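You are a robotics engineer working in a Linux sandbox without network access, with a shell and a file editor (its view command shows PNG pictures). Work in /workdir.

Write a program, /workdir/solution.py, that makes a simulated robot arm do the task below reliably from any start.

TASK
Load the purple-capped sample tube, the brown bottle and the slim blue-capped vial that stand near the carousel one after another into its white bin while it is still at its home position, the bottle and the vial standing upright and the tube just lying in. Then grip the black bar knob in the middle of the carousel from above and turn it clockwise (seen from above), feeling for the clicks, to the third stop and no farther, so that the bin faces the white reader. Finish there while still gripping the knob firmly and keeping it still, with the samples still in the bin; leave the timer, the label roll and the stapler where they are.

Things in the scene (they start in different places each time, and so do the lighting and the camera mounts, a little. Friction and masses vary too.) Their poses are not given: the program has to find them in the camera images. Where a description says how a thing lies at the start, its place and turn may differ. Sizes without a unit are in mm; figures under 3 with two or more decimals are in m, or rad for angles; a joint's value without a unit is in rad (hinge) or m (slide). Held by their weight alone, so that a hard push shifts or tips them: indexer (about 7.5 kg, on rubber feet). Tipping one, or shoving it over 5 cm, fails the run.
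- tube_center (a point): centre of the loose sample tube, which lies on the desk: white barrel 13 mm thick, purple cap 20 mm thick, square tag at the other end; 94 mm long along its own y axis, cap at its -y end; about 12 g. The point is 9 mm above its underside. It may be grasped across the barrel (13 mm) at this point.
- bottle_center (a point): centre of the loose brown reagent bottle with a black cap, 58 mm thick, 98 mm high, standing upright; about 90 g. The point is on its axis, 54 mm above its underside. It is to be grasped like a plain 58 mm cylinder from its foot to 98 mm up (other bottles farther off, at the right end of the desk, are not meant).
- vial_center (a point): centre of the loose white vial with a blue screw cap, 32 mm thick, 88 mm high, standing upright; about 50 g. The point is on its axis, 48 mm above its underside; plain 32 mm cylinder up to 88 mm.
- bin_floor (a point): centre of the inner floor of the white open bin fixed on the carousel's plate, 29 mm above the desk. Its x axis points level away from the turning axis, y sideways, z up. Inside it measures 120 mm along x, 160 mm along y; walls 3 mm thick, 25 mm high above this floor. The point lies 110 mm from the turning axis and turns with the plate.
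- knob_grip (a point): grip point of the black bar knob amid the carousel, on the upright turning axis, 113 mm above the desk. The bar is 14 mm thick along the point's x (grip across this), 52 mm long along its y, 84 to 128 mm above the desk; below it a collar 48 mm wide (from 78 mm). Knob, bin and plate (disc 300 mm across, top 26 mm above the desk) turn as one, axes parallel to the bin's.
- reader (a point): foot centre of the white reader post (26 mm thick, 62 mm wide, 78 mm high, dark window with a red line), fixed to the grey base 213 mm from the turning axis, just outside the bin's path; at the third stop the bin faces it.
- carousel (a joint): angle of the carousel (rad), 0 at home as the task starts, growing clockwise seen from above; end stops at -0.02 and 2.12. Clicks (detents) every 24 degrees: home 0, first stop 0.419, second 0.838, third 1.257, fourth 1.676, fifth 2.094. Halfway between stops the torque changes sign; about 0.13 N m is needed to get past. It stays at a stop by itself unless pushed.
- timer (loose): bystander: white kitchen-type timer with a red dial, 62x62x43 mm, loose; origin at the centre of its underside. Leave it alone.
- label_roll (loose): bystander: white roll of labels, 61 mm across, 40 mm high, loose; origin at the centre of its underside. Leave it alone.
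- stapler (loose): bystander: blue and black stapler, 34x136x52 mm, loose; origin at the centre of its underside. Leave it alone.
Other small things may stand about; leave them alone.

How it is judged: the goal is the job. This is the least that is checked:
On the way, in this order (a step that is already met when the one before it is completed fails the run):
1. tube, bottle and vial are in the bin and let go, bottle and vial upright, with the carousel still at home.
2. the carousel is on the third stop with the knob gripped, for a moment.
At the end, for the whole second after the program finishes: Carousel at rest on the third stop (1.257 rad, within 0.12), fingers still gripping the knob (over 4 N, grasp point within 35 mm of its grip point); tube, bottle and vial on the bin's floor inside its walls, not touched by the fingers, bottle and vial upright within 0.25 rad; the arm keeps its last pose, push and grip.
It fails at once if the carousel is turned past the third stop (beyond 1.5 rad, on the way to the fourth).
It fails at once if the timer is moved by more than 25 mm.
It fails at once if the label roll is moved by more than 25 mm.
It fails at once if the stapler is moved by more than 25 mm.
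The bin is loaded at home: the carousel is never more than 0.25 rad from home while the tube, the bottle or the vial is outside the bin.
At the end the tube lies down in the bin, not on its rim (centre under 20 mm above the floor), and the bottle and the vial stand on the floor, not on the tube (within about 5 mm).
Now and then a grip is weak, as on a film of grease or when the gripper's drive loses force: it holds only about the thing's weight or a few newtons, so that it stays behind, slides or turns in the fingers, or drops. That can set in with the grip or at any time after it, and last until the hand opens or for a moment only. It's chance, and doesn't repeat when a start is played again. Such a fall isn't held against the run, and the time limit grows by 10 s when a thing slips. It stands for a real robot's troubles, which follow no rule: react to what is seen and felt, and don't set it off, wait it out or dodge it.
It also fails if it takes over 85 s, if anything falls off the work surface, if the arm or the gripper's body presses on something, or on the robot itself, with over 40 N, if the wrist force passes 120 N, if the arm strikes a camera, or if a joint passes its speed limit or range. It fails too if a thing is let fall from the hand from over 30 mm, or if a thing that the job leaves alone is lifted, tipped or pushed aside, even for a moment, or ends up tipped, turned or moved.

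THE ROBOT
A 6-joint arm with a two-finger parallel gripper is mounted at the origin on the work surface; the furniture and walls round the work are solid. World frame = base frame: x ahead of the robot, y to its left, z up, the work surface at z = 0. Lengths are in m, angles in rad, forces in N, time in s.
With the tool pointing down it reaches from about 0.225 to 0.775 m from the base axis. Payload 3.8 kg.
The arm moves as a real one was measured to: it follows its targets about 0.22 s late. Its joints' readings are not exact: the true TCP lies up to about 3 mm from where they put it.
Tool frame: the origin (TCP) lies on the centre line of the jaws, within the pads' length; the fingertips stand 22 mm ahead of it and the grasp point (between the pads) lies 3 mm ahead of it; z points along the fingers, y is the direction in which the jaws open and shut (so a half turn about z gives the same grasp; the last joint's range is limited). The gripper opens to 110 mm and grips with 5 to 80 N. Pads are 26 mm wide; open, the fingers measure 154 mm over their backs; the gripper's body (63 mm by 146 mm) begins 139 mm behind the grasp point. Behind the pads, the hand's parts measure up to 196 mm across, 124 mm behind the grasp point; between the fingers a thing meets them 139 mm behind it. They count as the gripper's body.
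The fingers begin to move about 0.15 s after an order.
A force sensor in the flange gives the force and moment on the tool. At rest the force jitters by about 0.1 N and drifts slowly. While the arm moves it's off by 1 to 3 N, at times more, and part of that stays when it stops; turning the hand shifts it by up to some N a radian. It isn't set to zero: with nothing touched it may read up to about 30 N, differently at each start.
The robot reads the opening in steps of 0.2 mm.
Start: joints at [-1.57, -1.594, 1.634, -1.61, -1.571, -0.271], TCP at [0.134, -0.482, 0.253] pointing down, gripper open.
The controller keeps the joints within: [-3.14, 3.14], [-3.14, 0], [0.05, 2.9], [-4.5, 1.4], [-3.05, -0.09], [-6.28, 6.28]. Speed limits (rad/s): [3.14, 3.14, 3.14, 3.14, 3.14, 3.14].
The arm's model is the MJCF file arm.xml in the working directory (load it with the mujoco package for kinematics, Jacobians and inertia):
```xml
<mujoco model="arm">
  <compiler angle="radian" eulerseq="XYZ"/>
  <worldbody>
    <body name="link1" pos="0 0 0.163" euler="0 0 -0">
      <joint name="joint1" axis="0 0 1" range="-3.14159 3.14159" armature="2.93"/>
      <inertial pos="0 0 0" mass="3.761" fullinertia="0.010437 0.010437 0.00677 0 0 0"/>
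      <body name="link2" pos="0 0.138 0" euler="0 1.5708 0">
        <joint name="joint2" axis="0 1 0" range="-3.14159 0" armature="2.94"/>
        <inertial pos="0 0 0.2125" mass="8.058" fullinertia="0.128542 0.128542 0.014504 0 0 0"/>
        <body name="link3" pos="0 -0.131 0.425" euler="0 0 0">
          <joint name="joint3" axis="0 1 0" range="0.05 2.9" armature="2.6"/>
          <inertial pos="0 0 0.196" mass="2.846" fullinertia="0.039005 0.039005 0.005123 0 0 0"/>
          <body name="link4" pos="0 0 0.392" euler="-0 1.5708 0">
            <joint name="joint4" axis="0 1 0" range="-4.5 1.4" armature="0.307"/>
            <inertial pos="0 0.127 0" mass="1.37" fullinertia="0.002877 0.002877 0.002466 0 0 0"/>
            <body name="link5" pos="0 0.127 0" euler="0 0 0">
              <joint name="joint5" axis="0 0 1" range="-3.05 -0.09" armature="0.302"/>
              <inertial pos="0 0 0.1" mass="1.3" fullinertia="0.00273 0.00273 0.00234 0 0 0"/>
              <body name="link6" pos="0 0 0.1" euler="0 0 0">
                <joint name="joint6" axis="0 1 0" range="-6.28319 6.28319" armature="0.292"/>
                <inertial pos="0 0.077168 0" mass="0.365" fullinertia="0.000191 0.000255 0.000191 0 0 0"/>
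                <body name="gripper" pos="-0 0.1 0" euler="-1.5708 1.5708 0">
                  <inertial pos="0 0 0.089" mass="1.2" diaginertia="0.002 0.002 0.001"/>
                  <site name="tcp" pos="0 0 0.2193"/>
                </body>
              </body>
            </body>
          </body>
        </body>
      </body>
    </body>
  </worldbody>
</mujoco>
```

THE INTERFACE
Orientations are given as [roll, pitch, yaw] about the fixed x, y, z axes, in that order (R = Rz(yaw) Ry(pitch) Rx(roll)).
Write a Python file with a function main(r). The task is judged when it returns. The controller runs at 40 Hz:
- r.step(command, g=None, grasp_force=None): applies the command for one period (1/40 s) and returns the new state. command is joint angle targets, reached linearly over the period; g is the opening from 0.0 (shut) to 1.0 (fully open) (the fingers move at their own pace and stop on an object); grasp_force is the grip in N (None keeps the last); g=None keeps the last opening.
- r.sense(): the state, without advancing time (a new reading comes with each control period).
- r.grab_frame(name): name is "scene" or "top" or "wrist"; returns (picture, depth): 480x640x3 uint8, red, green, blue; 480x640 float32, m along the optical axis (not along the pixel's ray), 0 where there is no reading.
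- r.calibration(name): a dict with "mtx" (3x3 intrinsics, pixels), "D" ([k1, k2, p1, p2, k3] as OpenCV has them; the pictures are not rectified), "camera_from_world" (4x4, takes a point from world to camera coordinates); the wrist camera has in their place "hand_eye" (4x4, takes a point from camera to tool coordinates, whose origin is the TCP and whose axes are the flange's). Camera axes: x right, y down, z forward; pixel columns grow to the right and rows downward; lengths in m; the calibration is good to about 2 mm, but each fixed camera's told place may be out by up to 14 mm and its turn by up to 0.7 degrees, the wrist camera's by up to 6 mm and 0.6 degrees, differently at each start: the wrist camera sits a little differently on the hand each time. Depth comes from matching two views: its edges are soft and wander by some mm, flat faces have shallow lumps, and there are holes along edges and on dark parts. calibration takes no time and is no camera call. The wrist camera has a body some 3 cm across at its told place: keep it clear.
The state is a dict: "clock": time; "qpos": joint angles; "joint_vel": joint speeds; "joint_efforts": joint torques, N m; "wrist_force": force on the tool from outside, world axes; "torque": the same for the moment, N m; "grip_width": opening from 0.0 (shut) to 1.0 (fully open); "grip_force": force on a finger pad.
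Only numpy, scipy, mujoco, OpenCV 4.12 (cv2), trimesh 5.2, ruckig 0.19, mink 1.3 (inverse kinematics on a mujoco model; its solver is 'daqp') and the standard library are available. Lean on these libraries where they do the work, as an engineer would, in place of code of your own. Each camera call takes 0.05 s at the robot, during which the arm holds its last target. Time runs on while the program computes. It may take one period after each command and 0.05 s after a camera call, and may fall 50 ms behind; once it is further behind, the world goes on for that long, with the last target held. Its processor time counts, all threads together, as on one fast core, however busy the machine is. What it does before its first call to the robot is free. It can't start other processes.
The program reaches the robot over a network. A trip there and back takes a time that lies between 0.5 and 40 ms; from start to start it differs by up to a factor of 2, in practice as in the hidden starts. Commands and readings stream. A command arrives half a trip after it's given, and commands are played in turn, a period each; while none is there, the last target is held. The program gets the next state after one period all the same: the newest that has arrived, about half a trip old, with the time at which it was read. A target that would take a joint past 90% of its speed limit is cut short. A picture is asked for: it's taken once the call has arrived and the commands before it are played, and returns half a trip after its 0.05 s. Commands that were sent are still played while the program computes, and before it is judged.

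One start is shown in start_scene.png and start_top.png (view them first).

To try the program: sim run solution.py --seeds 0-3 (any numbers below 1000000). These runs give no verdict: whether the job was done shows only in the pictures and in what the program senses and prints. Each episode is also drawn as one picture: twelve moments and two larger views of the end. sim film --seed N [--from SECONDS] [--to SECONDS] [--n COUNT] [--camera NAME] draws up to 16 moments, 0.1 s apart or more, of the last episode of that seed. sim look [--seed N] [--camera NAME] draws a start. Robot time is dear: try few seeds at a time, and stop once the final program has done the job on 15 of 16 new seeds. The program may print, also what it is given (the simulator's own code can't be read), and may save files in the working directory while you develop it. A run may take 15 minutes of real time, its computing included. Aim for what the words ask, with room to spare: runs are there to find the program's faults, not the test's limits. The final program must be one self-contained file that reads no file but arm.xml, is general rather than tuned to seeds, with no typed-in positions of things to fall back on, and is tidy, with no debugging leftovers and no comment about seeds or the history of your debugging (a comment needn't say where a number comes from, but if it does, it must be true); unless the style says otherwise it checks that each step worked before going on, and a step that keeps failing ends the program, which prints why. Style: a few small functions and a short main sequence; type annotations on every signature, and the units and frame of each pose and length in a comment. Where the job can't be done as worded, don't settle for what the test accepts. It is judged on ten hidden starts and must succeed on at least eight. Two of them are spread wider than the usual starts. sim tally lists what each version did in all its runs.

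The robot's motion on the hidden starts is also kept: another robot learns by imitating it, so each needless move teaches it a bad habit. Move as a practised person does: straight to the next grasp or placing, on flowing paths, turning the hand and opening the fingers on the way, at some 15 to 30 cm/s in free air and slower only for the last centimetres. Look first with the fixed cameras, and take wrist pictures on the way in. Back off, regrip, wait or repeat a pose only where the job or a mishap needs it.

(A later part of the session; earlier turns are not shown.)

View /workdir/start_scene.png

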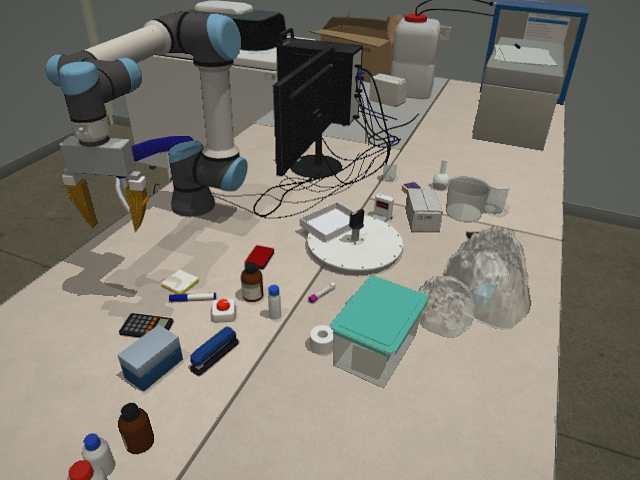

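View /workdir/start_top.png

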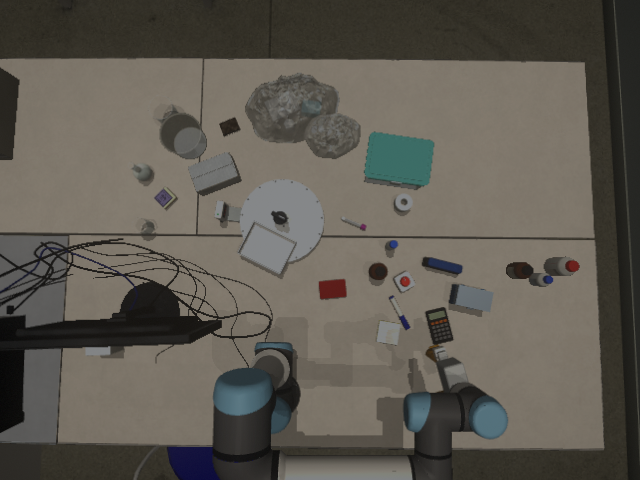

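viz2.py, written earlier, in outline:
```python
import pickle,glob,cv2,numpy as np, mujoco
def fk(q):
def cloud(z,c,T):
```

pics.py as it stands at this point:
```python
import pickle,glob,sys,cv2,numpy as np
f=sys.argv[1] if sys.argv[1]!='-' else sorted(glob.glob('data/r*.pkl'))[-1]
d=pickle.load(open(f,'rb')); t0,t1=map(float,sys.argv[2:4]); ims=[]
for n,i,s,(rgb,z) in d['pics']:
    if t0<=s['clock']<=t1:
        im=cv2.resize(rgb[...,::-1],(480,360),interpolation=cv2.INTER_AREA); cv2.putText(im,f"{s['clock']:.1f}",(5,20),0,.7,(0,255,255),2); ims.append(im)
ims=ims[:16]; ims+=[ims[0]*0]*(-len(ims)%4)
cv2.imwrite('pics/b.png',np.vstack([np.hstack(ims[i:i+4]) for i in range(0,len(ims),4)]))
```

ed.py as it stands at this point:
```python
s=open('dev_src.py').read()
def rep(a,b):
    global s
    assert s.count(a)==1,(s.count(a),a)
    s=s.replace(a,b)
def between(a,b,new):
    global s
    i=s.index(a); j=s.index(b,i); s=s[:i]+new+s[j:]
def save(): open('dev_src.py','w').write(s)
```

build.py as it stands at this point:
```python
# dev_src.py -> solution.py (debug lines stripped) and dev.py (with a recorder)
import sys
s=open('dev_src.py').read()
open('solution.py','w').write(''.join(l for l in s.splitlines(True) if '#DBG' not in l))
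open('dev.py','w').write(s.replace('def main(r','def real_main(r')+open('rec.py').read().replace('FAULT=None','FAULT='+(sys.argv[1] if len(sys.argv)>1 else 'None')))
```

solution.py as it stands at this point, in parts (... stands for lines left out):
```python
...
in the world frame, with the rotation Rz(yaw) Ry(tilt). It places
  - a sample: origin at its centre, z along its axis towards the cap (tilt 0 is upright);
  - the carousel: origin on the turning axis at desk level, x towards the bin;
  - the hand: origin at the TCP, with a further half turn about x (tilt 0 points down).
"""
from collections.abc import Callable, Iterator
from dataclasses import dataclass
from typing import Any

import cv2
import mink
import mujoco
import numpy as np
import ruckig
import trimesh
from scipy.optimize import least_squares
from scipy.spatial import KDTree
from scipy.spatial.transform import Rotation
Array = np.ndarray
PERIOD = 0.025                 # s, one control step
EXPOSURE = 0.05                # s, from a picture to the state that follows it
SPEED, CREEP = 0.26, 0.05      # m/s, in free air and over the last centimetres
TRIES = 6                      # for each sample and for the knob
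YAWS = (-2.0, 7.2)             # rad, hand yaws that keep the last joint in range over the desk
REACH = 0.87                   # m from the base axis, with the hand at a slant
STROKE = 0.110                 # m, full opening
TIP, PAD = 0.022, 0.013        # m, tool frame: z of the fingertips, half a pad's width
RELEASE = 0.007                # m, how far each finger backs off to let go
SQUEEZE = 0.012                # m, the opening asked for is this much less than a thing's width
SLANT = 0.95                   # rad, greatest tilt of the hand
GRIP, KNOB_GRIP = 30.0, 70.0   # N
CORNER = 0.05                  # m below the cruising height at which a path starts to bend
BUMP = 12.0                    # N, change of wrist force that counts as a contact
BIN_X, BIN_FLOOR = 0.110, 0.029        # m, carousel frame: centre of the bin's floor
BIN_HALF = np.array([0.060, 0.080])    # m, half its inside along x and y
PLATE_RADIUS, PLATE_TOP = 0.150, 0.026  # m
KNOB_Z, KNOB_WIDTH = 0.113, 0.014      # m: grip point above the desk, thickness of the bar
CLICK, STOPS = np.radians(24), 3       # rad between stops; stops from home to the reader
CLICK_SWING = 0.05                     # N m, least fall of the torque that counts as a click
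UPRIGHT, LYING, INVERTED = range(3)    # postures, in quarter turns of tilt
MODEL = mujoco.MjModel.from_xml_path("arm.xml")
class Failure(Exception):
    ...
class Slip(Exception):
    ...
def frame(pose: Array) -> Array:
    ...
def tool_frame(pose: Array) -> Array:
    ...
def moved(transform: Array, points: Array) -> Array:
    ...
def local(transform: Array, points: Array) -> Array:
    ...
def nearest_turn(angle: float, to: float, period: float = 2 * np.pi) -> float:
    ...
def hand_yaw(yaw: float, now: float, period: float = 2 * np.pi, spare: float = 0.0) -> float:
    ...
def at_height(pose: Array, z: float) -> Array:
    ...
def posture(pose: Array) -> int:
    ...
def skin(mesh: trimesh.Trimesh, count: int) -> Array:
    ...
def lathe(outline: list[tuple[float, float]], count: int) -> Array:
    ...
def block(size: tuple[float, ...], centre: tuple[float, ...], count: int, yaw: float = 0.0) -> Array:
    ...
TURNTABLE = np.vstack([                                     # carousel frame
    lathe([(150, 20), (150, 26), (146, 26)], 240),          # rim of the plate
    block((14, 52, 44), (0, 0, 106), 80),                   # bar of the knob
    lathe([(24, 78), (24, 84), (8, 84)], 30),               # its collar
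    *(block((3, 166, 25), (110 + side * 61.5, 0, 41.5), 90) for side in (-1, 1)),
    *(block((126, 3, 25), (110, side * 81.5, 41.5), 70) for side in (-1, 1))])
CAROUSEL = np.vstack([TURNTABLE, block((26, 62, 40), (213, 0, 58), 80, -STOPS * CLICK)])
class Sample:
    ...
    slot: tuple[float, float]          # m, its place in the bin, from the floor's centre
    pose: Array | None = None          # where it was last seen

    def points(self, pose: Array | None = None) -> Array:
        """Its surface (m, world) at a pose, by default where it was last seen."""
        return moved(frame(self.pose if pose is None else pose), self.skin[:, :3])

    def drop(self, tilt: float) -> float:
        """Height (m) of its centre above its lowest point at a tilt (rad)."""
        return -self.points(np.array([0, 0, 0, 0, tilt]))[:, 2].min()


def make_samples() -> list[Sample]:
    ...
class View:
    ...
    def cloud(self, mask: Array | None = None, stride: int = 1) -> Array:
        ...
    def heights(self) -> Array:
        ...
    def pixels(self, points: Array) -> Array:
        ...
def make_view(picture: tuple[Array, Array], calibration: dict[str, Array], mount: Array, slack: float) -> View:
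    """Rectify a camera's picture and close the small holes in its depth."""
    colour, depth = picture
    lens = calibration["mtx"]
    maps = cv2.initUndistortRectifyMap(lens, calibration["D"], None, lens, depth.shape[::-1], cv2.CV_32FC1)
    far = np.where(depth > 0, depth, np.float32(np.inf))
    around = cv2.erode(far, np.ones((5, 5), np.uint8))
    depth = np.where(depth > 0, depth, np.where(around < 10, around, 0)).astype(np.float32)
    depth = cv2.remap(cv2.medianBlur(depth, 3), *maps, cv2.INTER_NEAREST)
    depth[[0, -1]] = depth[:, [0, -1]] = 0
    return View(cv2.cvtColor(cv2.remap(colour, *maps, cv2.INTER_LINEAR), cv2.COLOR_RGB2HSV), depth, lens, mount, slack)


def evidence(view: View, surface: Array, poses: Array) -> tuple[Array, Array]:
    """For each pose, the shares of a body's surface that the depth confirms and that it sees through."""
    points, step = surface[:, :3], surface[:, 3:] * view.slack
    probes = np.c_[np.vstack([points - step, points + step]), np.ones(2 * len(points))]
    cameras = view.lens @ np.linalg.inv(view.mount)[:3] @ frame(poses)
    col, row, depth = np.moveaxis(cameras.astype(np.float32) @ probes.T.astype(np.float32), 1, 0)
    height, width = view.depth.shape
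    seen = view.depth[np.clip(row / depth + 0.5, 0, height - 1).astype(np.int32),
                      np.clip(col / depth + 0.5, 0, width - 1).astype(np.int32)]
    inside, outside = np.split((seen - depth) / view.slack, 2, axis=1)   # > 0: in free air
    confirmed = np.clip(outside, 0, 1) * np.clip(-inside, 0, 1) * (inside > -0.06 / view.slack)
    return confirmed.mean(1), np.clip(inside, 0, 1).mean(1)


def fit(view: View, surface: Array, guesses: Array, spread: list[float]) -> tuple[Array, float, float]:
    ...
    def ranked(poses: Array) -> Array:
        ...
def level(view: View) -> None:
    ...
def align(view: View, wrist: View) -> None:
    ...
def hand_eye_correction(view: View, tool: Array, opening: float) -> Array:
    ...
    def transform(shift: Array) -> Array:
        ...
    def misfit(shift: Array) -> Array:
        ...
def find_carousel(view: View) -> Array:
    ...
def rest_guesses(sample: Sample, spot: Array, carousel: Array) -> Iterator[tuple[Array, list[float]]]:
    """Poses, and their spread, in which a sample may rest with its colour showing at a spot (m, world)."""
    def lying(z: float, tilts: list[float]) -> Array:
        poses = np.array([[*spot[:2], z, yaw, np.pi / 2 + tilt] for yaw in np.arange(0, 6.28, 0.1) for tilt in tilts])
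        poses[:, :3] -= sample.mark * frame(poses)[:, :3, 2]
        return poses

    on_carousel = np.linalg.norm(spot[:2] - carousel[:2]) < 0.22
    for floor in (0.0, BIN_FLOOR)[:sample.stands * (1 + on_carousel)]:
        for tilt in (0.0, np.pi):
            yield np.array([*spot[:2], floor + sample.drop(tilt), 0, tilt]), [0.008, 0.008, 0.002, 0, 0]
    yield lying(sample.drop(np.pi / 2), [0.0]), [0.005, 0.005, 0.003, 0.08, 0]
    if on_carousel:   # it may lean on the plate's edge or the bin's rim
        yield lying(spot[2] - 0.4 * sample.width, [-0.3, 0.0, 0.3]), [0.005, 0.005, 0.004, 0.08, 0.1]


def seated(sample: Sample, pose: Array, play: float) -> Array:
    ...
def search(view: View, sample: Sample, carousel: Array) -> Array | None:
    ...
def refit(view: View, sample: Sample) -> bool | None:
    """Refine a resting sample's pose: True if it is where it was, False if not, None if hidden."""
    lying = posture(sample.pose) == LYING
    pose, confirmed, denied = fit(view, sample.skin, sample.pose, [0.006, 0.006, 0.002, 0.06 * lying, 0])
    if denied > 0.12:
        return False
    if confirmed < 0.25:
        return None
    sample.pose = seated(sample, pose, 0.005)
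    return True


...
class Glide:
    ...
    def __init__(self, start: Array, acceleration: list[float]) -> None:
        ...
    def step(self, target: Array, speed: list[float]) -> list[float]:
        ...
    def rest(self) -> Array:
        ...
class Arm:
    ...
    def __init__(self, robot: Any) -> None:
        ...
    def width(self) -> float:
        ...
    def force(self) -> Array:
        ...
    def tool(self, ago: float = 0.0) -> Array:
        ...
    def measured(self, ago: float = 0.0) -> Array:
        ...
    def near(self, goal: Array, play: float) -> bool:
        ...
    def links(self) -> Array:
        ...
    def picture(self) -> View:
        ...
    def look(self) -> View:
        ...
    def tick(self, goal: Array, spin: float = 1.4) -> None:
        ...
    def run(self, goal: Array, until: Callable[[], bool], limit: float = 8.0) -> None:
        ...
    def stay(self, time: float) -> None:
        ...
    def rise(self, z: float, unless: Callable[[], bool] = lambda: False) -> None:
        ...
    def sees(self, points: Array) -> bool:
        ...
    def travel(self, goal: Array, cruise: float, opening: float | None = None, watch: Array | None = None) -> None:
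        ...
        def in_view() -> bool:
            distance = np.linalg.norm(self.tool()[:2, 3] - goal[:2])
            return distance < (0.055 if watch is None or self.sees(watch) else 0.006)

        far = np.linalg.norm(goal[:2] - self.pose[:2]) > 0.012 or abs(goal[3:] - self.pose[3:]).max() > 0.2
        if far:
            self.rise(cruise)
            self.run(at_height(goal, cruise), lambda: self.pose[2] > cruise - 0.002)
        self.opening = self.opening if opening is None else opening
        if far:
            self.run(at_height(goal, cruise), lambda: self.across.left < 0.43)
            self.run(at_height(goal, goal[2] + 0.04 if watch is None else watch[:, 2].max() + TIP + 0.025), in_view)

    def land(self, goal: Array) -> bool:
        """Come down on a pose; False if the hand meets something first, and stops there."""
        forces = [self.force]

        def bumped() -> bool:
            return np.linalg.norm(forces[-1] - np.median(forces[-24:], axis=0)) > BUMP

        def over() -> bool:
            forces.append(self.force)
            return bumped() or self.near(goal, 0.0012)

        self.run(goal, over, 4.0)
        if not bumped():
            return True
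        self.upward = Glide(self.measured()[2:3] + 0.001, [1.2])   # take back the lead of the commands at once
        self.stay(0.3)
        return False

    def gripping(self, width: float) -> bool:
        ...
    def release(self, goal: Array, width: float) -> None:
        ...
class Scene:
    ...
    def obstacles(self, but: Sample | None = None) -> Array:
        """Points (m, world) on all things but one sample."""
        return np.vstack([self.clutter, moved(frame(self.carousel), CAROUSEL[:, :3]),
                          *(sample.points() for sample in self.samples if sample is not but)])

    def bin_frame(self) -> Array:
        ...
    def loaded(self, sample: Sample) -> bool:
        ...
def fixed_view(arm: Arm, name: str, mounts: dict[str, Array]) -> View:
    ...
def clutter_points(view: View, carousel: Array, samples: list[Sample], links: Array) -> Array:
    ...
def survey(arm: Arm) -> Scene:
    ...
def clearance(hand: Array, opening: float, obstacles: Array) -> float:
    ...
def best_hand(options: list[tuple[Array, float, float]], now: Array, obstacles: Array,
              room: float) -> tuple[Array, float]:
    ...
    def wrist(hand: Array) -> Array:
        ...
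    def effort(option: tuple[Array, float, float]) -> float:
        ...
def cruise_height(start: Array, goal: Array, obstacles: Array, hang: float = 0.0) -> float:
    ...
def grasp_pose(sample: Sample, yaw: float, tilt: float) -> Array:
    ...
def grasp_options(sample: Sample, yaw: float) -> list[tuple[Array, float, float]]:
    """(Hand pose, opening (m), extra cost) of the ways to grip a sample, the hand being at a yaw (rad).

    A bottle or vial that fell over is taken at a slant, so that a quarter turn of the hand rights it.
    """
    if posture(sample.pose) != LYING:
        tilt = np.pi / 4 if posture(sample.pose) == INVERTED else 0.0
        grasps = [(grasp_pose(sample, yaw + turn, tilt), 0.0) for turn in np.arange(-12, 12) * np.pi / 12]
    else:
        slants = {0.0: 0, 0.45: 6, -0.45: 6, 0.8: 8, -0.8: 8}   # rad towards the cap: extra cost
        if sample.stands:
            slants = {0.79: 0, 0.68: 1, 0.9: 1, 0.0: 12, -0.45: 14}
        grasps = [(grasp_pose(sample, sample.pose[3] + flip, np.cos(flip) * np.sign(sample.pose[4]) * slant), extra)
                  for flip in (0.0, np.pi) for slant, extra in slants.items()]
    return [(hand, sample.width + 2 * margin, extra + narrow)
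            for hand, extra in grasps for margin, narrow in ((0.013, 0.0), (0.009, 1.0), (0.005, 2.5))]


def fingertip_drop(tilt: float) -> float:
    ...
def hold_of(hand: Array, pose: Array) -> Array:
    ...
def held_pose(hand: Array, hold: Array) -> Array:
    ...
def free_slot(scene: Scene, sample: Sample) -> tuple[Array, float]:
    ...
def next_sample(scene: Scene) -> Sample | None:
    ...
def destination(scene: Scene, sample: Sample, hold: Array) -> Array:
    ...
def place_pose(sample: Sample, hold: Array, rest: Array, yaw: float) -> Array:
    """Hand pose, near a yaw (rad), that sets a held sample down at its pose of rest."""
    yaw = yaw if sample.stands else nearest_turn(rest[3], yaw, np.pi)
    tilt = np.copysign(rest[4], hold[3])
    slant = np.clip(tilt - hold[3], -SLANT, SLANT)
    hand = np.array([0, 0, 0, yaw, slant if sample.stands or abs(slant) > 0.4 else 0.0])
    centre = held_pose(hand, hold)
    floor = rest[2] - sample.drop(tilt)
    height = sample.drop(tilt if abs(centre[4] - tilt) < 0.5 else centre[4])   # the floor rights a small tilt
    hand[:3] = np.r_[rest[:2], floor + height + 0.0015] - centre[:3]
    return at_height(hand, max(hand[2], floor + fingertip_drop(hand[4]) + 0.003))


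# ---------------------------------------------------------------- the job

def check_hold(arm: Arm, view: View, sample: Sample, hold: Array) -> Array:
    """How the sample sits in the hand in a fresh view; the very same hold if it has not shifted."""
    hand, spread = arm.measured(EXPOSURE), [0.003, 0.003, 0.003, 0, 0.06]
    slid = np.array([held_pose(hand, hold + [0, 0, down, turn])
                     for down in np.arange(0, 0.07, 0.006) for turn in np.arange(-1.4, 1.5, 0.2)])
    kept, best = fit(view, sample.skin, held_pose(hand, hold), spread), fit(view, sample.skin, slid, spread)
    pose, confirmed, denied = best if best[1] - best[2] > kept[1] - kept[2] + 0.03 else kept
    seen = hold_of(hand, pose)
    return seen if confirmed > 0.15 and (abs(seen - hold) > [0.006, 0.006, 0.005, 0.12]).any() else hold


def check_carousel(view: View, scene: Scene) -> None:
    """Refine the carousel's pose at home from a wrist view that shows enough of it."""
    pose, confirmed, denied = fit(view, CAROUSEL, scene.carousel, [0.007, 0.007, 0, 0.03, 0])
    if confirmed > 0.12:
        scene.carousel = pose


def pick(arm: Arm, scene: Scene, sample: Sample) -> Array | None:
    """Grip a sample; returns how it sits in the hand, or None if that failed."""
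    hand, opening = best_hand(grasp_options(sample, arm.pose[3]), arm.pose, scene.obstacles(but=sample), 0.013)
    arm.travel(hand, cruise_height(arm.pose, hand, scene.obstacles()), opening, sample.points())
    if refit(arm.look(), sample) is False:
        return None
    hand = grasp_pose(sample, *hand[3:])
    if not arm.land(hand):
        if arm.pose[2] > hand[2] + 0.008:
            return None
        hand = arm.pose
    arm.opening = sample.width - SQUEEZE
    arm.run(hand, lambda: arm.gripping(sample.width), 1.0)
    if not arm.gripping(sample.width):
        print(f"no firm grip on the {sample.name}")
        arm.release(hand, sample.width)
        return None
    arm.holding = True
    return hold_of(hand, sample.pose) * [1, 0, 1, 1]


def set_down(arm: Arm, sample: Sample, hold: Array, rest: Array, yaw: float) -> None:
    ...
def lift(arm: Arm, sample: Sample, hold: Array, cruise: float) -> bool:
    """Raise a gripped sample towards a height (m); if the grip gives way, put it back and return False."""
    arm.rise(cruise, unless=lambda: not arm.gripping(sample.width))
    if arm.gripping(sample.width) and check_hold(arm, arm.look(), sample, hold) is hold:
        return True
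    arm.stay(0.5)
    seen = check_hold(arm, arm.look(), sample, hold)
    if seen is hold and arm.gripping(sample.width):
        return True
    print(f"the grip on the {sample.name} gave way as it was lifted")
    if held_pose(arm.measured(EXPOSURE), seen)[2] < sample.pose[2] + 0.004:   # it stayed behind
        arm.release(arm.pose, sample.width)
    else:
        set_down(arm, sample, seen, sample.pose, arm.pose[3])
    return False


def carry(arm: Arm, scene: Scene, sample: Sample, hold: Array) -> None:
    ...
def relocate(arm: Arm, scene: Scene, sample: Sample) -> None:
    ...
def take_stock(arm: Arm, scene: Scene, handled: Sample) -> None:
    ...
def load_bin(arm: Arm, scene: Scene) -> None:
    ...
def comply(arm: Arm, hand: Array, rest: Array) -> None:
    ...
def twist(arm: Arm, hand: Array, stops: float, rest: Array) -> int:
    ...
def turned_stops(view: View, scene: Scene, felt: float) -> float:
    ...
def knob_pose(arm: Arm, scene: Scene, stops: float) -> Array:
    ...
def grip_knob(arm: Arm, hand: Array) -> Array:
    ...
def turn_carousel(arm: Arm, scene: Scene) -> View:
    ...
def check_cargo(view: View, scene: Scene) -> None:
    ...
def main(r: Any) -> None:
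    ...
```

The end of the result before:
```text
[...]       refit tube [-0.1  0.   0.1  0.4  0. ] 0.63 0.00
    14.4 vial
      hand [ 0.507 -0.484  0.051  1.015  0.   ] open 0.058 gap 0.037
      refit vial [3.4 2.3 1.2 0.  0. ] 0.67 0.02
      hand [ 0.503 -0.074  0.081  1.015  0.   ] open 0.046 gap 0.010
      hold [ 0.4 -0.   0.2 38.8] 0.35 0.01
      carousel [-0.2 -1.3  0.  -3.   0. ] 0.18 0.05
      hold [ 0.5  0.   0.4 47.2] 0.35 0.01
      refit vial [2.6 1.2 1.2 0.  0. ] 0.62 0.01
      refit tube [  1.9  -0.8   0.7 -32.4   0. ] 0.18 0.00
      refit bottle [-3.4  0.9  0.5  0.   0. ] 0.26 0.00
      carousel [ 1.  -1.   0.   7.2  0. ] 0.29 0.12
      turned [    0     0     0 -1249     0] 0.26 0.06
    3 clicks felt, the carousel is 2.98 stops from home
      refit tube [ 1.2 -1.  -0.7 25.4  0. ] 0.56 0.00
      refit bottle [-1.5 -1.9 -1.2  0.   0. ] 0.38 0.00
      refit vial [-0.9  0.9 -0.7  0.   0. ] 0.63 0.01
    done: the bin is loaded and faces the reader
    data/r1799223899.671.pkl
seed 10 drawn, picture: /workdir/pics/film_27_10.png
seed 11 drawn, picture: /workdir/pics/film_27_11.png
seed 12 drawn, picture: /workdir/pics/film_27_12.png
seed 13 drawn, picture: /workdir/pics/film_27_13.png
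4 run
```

```bash
cd /workdir; cat > t6.py <<'E'
import pickle,glob,sys,numpy as np
from viz2 import fk
for f in sorted(glob.glob('data/r*.pkl'))[-int(sys.argv[1]):]:
    L=pickle.load(open(f,'rb'))['log']; P=np.array([fk(s['qpos'])[:3,3] for *_,s in L]); F=np.array([s['grip_force'] for *_,s in L])>10; W=np.array([s['grip_width'] for *_,s in L])*110
    t=np.array([s['clock'] for *_,s in L]); out=[]
    for i in np.nonzero(np.diff(F.astype(int)))[0]:
        if F[i+1]: top={0:.02,1:.096,2:.108}[int(np.digitize(W[i+3],[20,45]))] if P[i,2]<.1 else .128; zs=[top+.022,.13]
        else: zs=[P[i,2]+.027,.15]
        e=[]
        for z in zs:
            j=i
            while j>0 and P[j,2]<z: j-=1
            e.append(round(1000*np.linalg.norm(P[j,:2]-P[i,:2])))
        out.append(('grip' if F[i+1] else 'put',*e))
    print(out, np.diff(t).max().round(2))
E
python t6.py 4; python plot.py data/r1799223911.347.pkl
```

View /workdir/pics/a.png

View /workdir/pics/film_27_11.png

```text
[('grip', 0, 7), ('put', 1, 13), ('grip', 0, 0), ('put', 0, 2), ('grip', 1, 2), ('put', 1, 6), ('grip', 2, 0)] 0.12
[('grip', 1, 92), ('put', 1, 13), ('grip', 1, 1), ('put', 1, 5), ('grip', 1, 2), ('put', 1, 7), ('grip', 2, 0)] 0.12
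[('grip', 1, 118), ('put', 1, 11), ('grip', 1, 1), ('put', 1, 3), ('grip', 0, 0), ('put', 1, 4), ('grip', 2, 1)] 0.12
[('grip', 4, 30), ('put', 1, 10), ('grip', 1, 1), ('put', 1, 6), ('grip', 3, 5), ('put', 1, 4), ('grip', 3, 0)] 0.12
```

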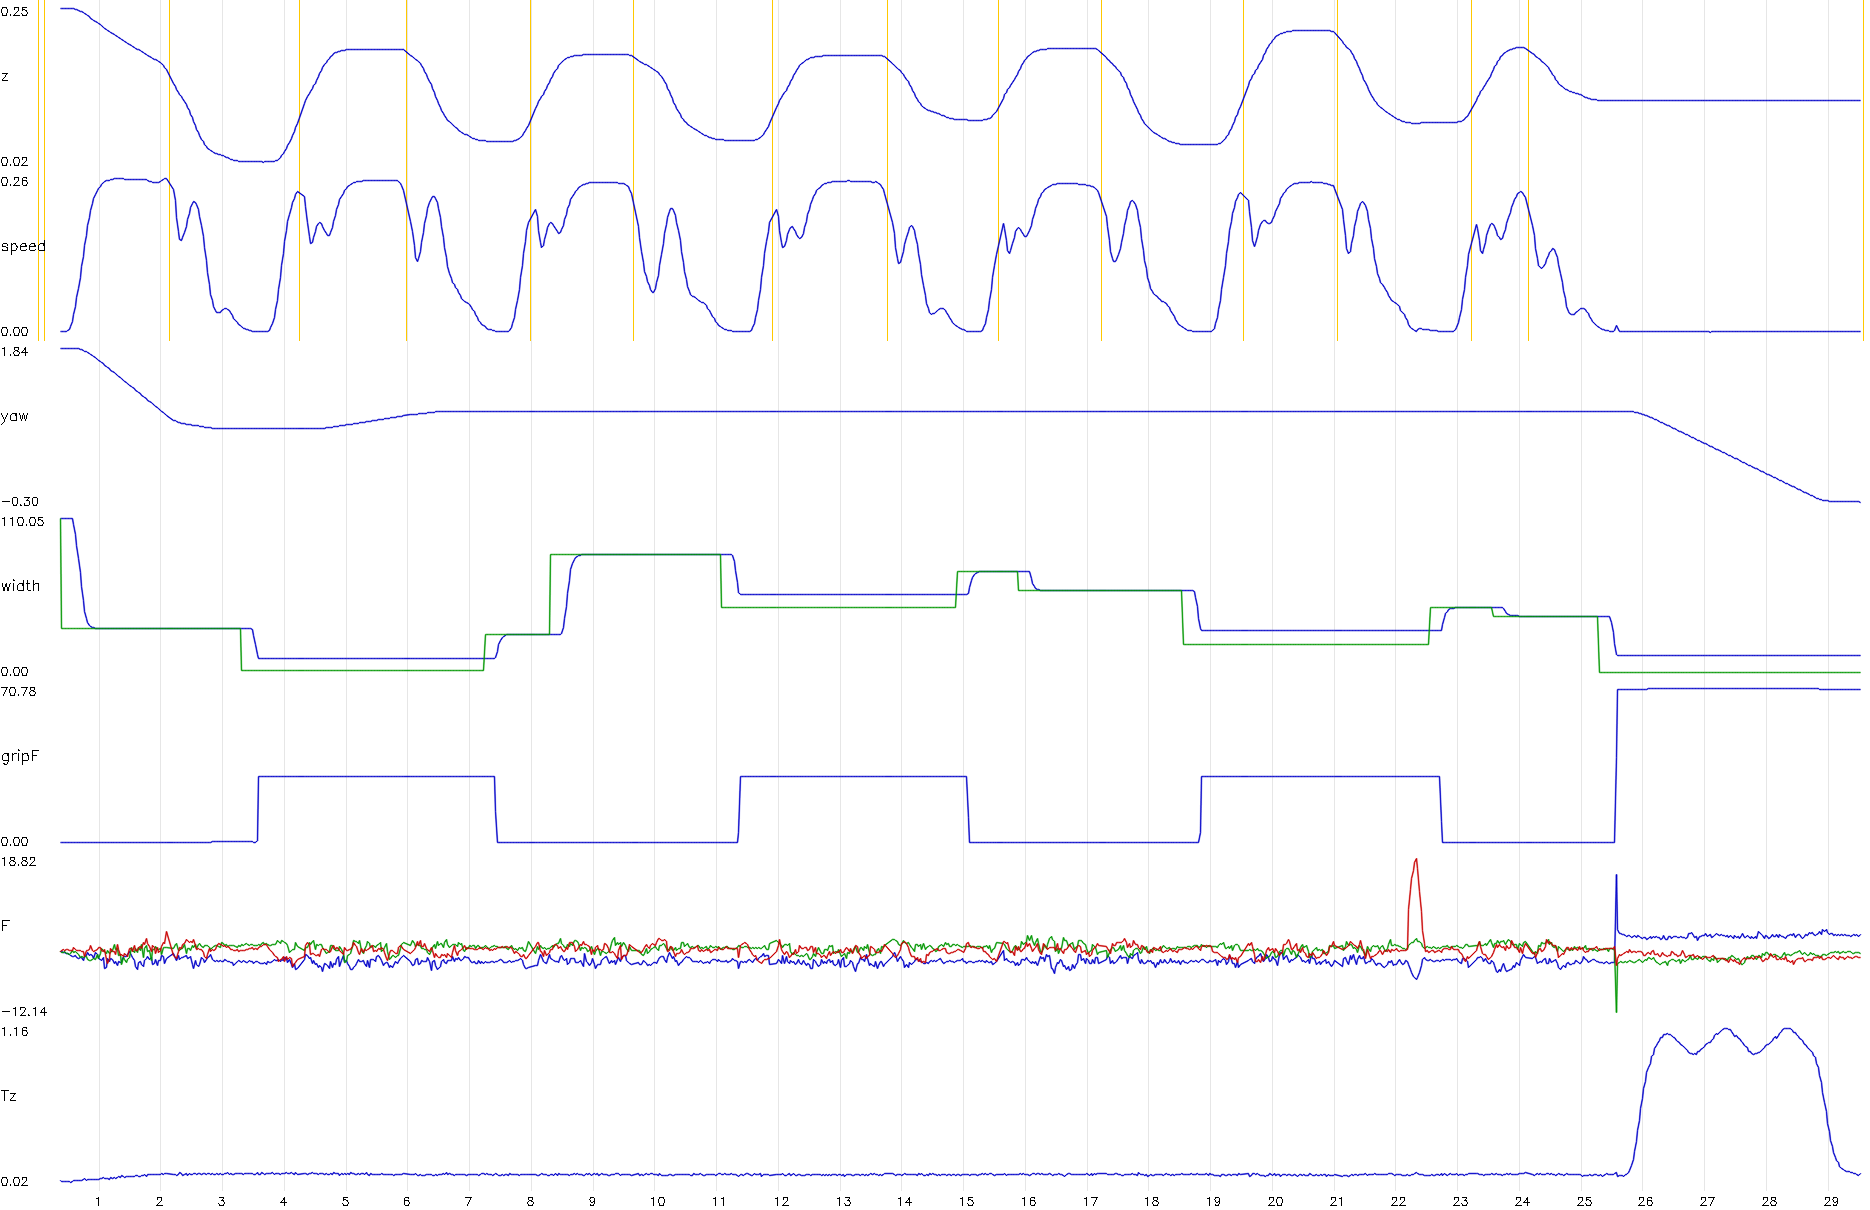

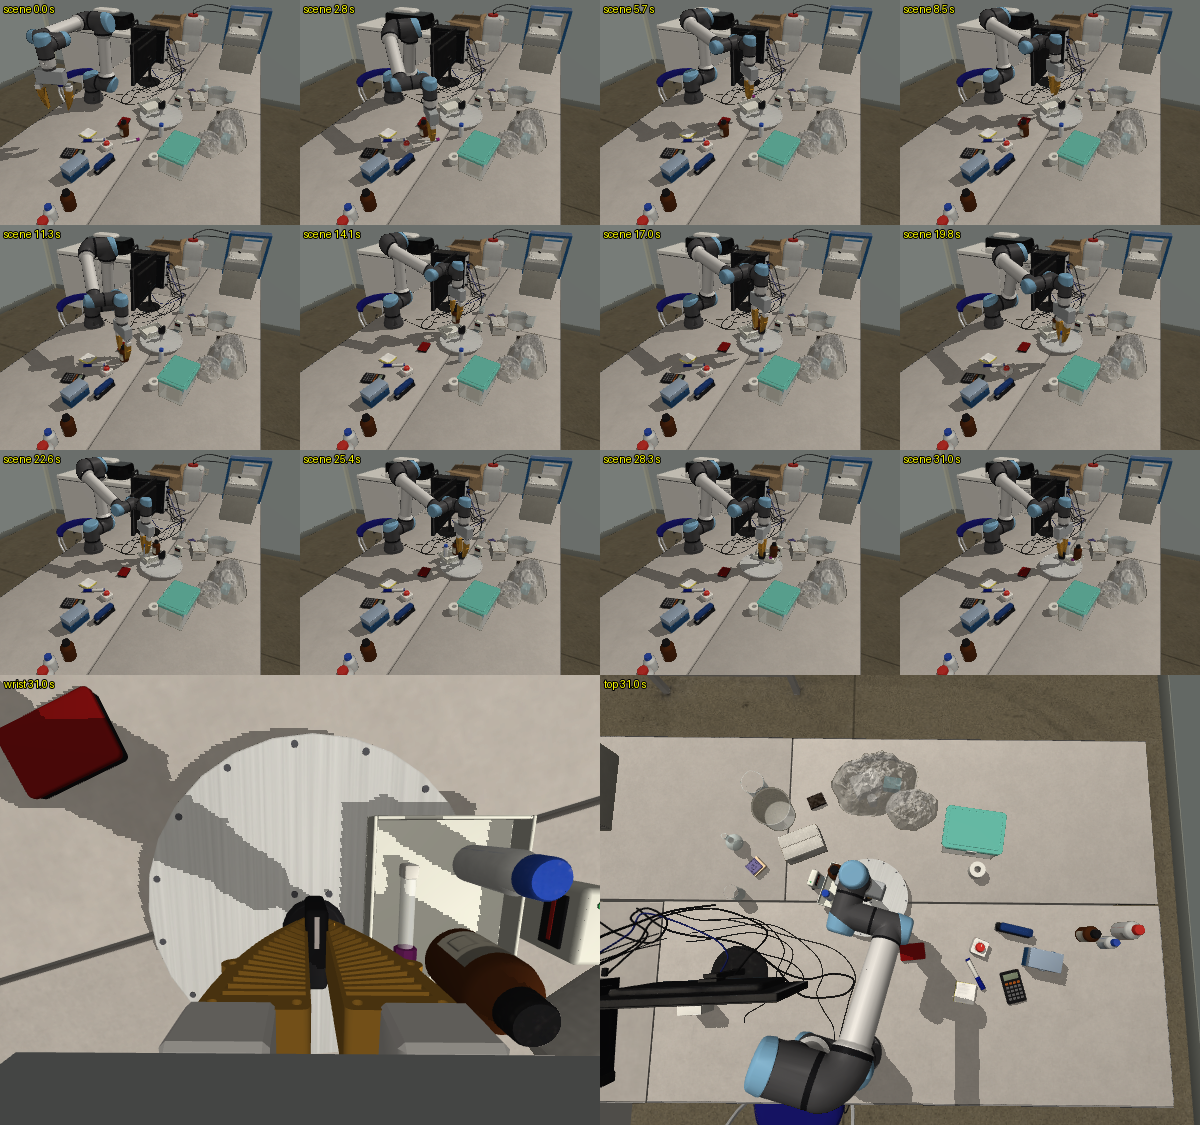

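```bash
cd /workdir; python pics.py data/r1799223911.347.pkl 0 10; python - <<'E'
import pickle,numpy as np
from viz2 import fk
np.set_printoptions(precision=4,suppress=True)
L=pickle.load(open('/workdir/data/r1799223911.347.pkl','rb'))['log']
for q,g,s in L:
    if 2.2<s['clock']<3.7 and round(s['clock']*40)%3==0: print(round(s['clock'],2),fk(s['qpos'])[:3,3],round(s['grip_force'],2),round(s['grip_width']*110,1))
E
sim film --seed 11 --from 2.4 --to 4.4 --n 6 --camera wrist
```

View /workdir/pics/b.png

```text
2.26 [ 0.4745 -0.3499  0.1323] 0.0 31.0
2.33 [ 0.4803 -0.3462  0.1219] 0.0 31.0
2.41 [ 0.4841 -0.344   0.1102] 0.0 31.0
2.48 [ 0.4863 -0.3424  0.0956] 0.0 31.0
2.56 [ 0.4883 -0.3409  0.0792] 0.0 31.0
2.63 [ 0.491  -0.3391  0.0635] 0.0 31.0
2.71 [ 0.494 -0.337  0.051] 0.0 31.0
2.78 [ 0.4962 -0.3354  0.043 ] 0.0 31.0
2.86 [ 0.4976 -0.3344  0.039 ] 0.05 31.0
2.93 [ 0.4985 -0.334   0.0364] 0.13 31.0
3.01 [ 0.4989 -0.3338  0.0338] 0.03 31.0
3.08 [ 0.4991 -0.3336  0.0309] 0.01 31.0
3.16 [ 0.4991 -0.3335  0.0283] 0.01 31.0
3.23 [ 0.4992 -0.3334  0.0266] 0.01 31.0
3.31 [ 0.4992 -0.3334  0.0257] 0.0 31.0
3.38 [ 0.4992 -0.3334  0.0253] 0.0 31.0
3.46 [ 0.4992 -0.3334  0.025 ] 0.0 31.0
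3.53 [ 0.4993 -0.3334  0.0249] 0.0 19.5
3.61 [ 0.4993 -0.3334  0.0249] 30.0 9.8
3.68 [ 0.4993 -0.3334  0.0249] 30.0 9.8
picture: /workdir/pics/part_2_11.png
```

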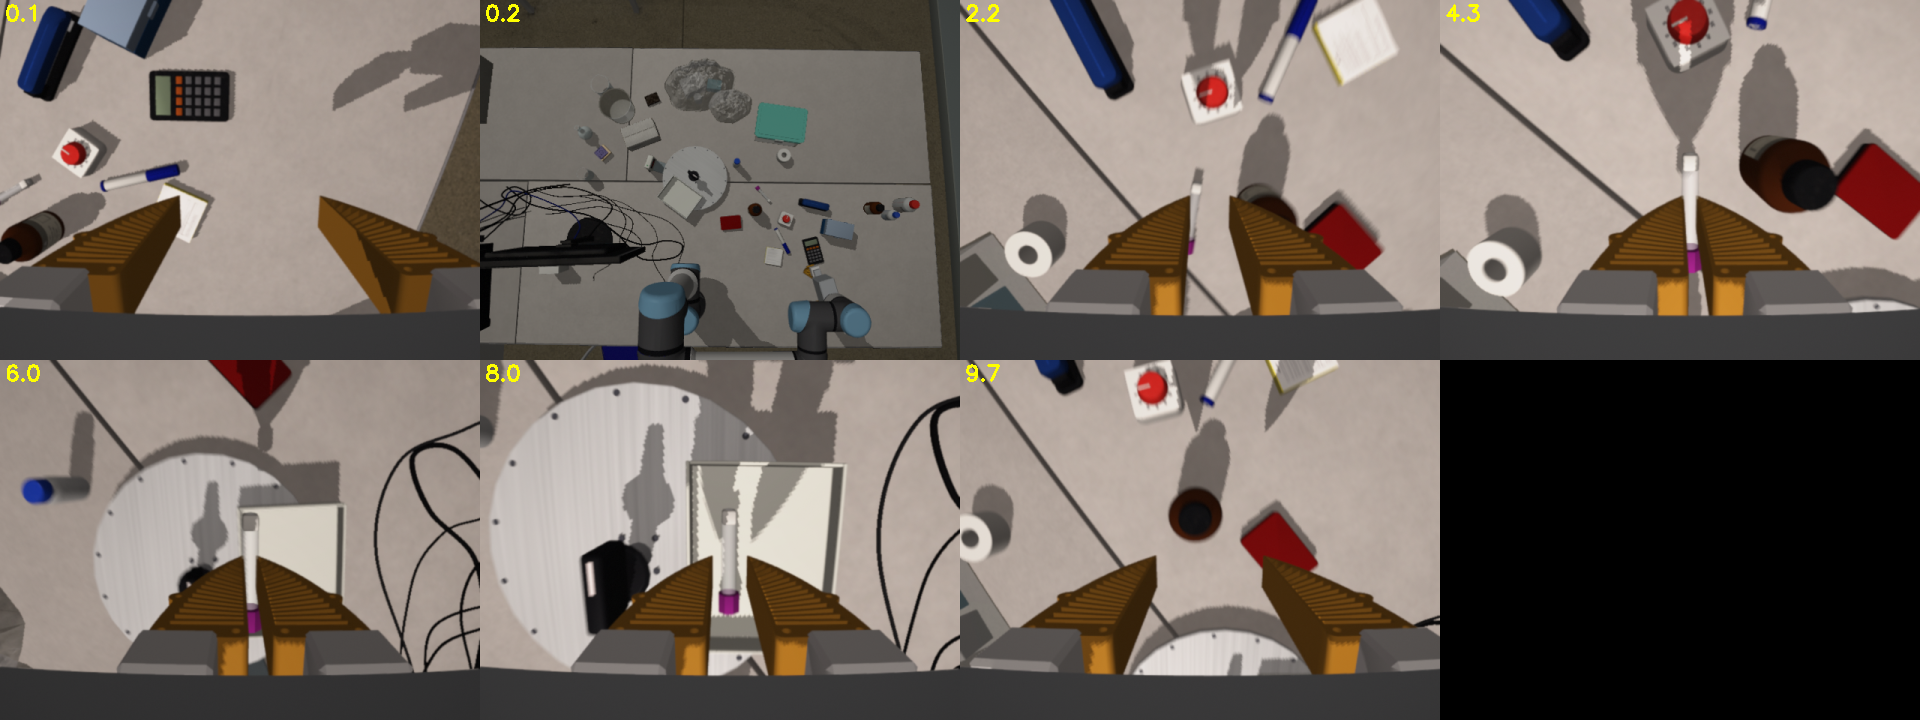

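```bash
cd /workdir; python - <<'E'
from ed import *
rep('''    def drop(self, tilt''','''    def bulk(self) -> Array:
        """Points (m, world) on the plain cylinder around it, where it was last seen."""
        radii = np.linalg.norm(self.skin[:, :2], axis=1, keepdims=True)
        return moved(frame(self.pose), np.c_[self.skin[:, :2] * radii.max() / radii, self.skin[:, 2]])

    def drop(self, tilt''')
rep("*(sample.points() for sample in self.samples if sample is not but)","*(sample.bulk() for sample in self.samples if sample is not but)")
rep("watch[:, 2].max() + TIP + 0.025","watch[:, 2].max() + TIP + 0.01")
rep("at_height(goal, goal[2] + 0.04 if watch is None else watch[:, 2].max() + TIP + 0.01), in_view)","at_height(goal, hover), in_view)")
rep('''            self.run(at_height(goal, hover), in_view)''','''            hover = goal[2] + 0.03 if watch is None else max(goal[2] + 0.055, watch[:, 2].max() + TIP + 0.01)
            self.run(at_height(goal, hover), in_view)''')
rep('''        self.run(goal, over, 4.0)
''','''        if np.linalg.norm(self.pose[:2] - goal[:2]) > 0.006:   # line up before going among things
            hover = np.clip(self.upward.rest()[0], goal[2], goal[2] + 0.05)
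            self.run(at_height(goal, hover), lambda: np.linalg.norm(self.pose[:2] - goal[:2]) < 0.005)
        forces = [self.force]
        self.run(goal, over, 4.0)
''')
rep('''        forces = [self.force]

        def bumped''','''        def bumped''')
rep('''    if refit(arm.look(), sample) is False:
        return None
''','''    there = refit(arm.look(), sample)
    if there is None:   # a finger hid it: look again from straight above
        above = at_height(hand, arm.upward.rest()[0])
        arm.run(above, lambda: arm.near(above, 0.004))
        there = refit(arm.look(), sample)
    if not there:
        return None
''')
rep("    if confirmed < 0.25:\n        return None","    if confirmed < 0.2:\n        return None")
between("def check_hold(","def check_carousel(",'''def shifted(seen: Array, hold: Array) -> bool:
    """Whether two holds differ by more than the camera's error."""
    return bool((abs(seen - hold) > [0.006, 0.006, 0.005, 0.12]).any())


def check_hold(arm: Arm, view: View, sample: Sample, hold: Array) -> Array:
    """How the sample sits in the hand in a fresh view; of a small change, only a sag is believed."""
    hand, spread = arm.measured(EXPOSURE), [0.003, 0.003, 0.003, 0, 0.06]
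    slid = np.array([held_pose(hand, hold + [0, 0, down, turn])
                     for down in np.arange(0, 0.07, 0.006) for turn in np.arange(-1.4, 1.5, 0.2)])
    kept, best = fit(view, sample.skin, held_pose(hand, hold), spread), fit(view, sample.skin, slid, spread)
    pose, confirmed, denied = best if best[1] - best[2] > kept[1] - kept[2] + 0.03 else kept
    seen = hold_of(hand, pose) if confirmed > 0.15 else hold
    print(f"  hold {np.round((seen - hold) * 1000, 1)} {confirmed:.2f} {denied:.2f}")  #DBG
    return seen if shifted(seen, hold) else hold + [0, 0, max(0.0, seen[2] - hold[2]), 0]


''')
rep("and check_hold(arm, arm.look(), sample, hold) is hold:","and not shifted(check_hold(arm, arm.look(), sample, hold), hold):")
rep("if seen is hold and arm.gripping(sample.width):","if arm.gripping(sample.width) and not shifted(seen, hold):")
rep("floor + height + 0.0015]","floor + height + 0.0012]")
rep('''    for floor in (0.0, BIN_FLOOR)[:sample.stands * (1 + on_carousel)]:
        for tilt in (0.0, np.pi):
            yield''','''    if sample.stands:
        for floor, tilt in product((0.0, BIN_FLOOR) if on_carousel else (0.0,), (0.0, np.pi)):
            yield''')
rep("from typing import Any","from itertools import product\nfrom typing import Any")
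rep('''    far = np.where(depth > 0, depth, np.float32(np.inf))
    around = cv2.erode(far, np.ones((5, 5), np.uint8))
    depth = np.where(depth > 0, depth, np.where(around < 10, around, 0)).astype(np.float32)
''','''    nearest = cv2.erode(np.where(depth > 0, depth, np.float32(99)), np.ones((5, 5), np.uint8))
    depth = np.where(depth > 0, depth, nearest * (nearest < 99)).astype(np.float32)
''')
rep('''that the depth confirms and that it sees through."""
    points, step''','''that the depth confirms and that it sees through.

    A point is confirmed if the measured surface passes between a probe just inside it and one just outside.
    """
    points, step''')
save()
E
python build.py; sim run dev.py --seeds 11 | grep -v "^      \(swing\|grip\)"; python plot.py; python t6.py 1
```

View /workdir/pics/a.png

```text
seed 11: ran (30.91 s, 0.26 s of it while the program computed)
  peaks (forces smoothed over 0.04 s; joint_speed as a share of its limit): {'wrist_N': 9.58, 'joint_speed': 0.39}
  printed:
      tube [ 0.488 -0.341  0.009  0.765  1.571]
      bottle [ 0.419 -0.298  0.054  0.     0.   ]
      vial [ 0.631 -0.213  0.048  0.     0.   ]
    0.1 tube
      hand [ 0.488 -0.341  0.025  0.765  0.   ] open 0.023 gap 0.002
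      refit tube [ 12.3   7.2   0.8 -50.3   0. ] 0.36 0.01
      hand [0.499 0.027 0.055 0.944 0.   ] open 0.027 gap 0.006
      hold [ -1.7   0.7  -0.1 -24.1] 0.29 0.00
      carousel [ 6.8  7.8  0.  11.1  0. ] 0.21 0.04
      hold [-0.9 -0.  -0.3 -5.1] 0.28 0.00
      refit tube [-0.6 -1.   0.8 10.1  0. ] 0.62 0.01
    8.3 bottle
      hand [ 0.419 -0.298  0.057  0.956  0.   ] open 0.084 gap 0.025
      refit bottle [6.7 3.7 0.8 0.  0. ] 0.57 0.00
      hand [0.486 0.096 0.087 0.956 0.   ] open 0.072 gap 0.012
      hold [ 1.4  0.9  0.4 -7.3] 0.43 0.00
      carousel [ 0.6  0.4  0.  11.4  0. ] 0.27 0.09
      hold [  1.4   1.    0.5 -14.8] 0.44 0.00
      refit bottle [2.5 0.8 1.5 0.  0. ] 0.52 0.00
      refit tube [-0.6 -1.1  0.6 -9.7  0. ] 0.55 0.00
    15.7 vial
      hand [ 0.631 -0.213  0.051  0.956  0.   ] open 0.058 gap 0.020
      refit vial [ 7.7  2.8 -0.9  0.   0. ] 0.65 0.01
      hand [0.434 0.026 0.081 0.956 0.   ] open 0.046 gap 0.010
      hold [ 0.7  1.   2.2 36.1] 0.36 0.01
      carousel [-2.6 -0.8  0.  -2.   0. ] 0.23 0.08
      hold [ 1.   1.5  2.3 40.9] 0.36 0.02
      refit vial [1.5 1.7 2.  0.  0. ] 0.61 0.01
      refit tube [  2.9  -0.5   1.6 -27.9   0. ] 0.06 0.00
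      refit bottle [-3.8  1.   2.1  0.   0. ] 0.27 0.00
      carousel [ 2.6 -2.5  0.  -7.7  0. ] 0.29 0.10
      turned [    0     0     0 -1246     0] 0.28 0.06
    3 clicks felt, the carousel is 2.97 stops from home
      refit tube [ 1.1 -0.5 -0.3 13.   0. ] 0.47 0.01
      refit bottle [-0.6 -3.2 -0.6  0.   0. ] 0.43 0.00
      refit vial [-0.3 -0.2 -0.2  0.   0. ] 0.63 0.01
    done: the bin is loaded and faces the reader
    data/r1799224227.231.pkl
seed 11 drawn, picture: /workdir/pics/film_28_11.png
1 run
[('grip', 0, 45), ('put', 1, 10), ('grip', 3, 3), ('put', 1, 6), ('grip', 3, 6), ('put', 1, 3), ('grip', 4, 0)] 0.12
```

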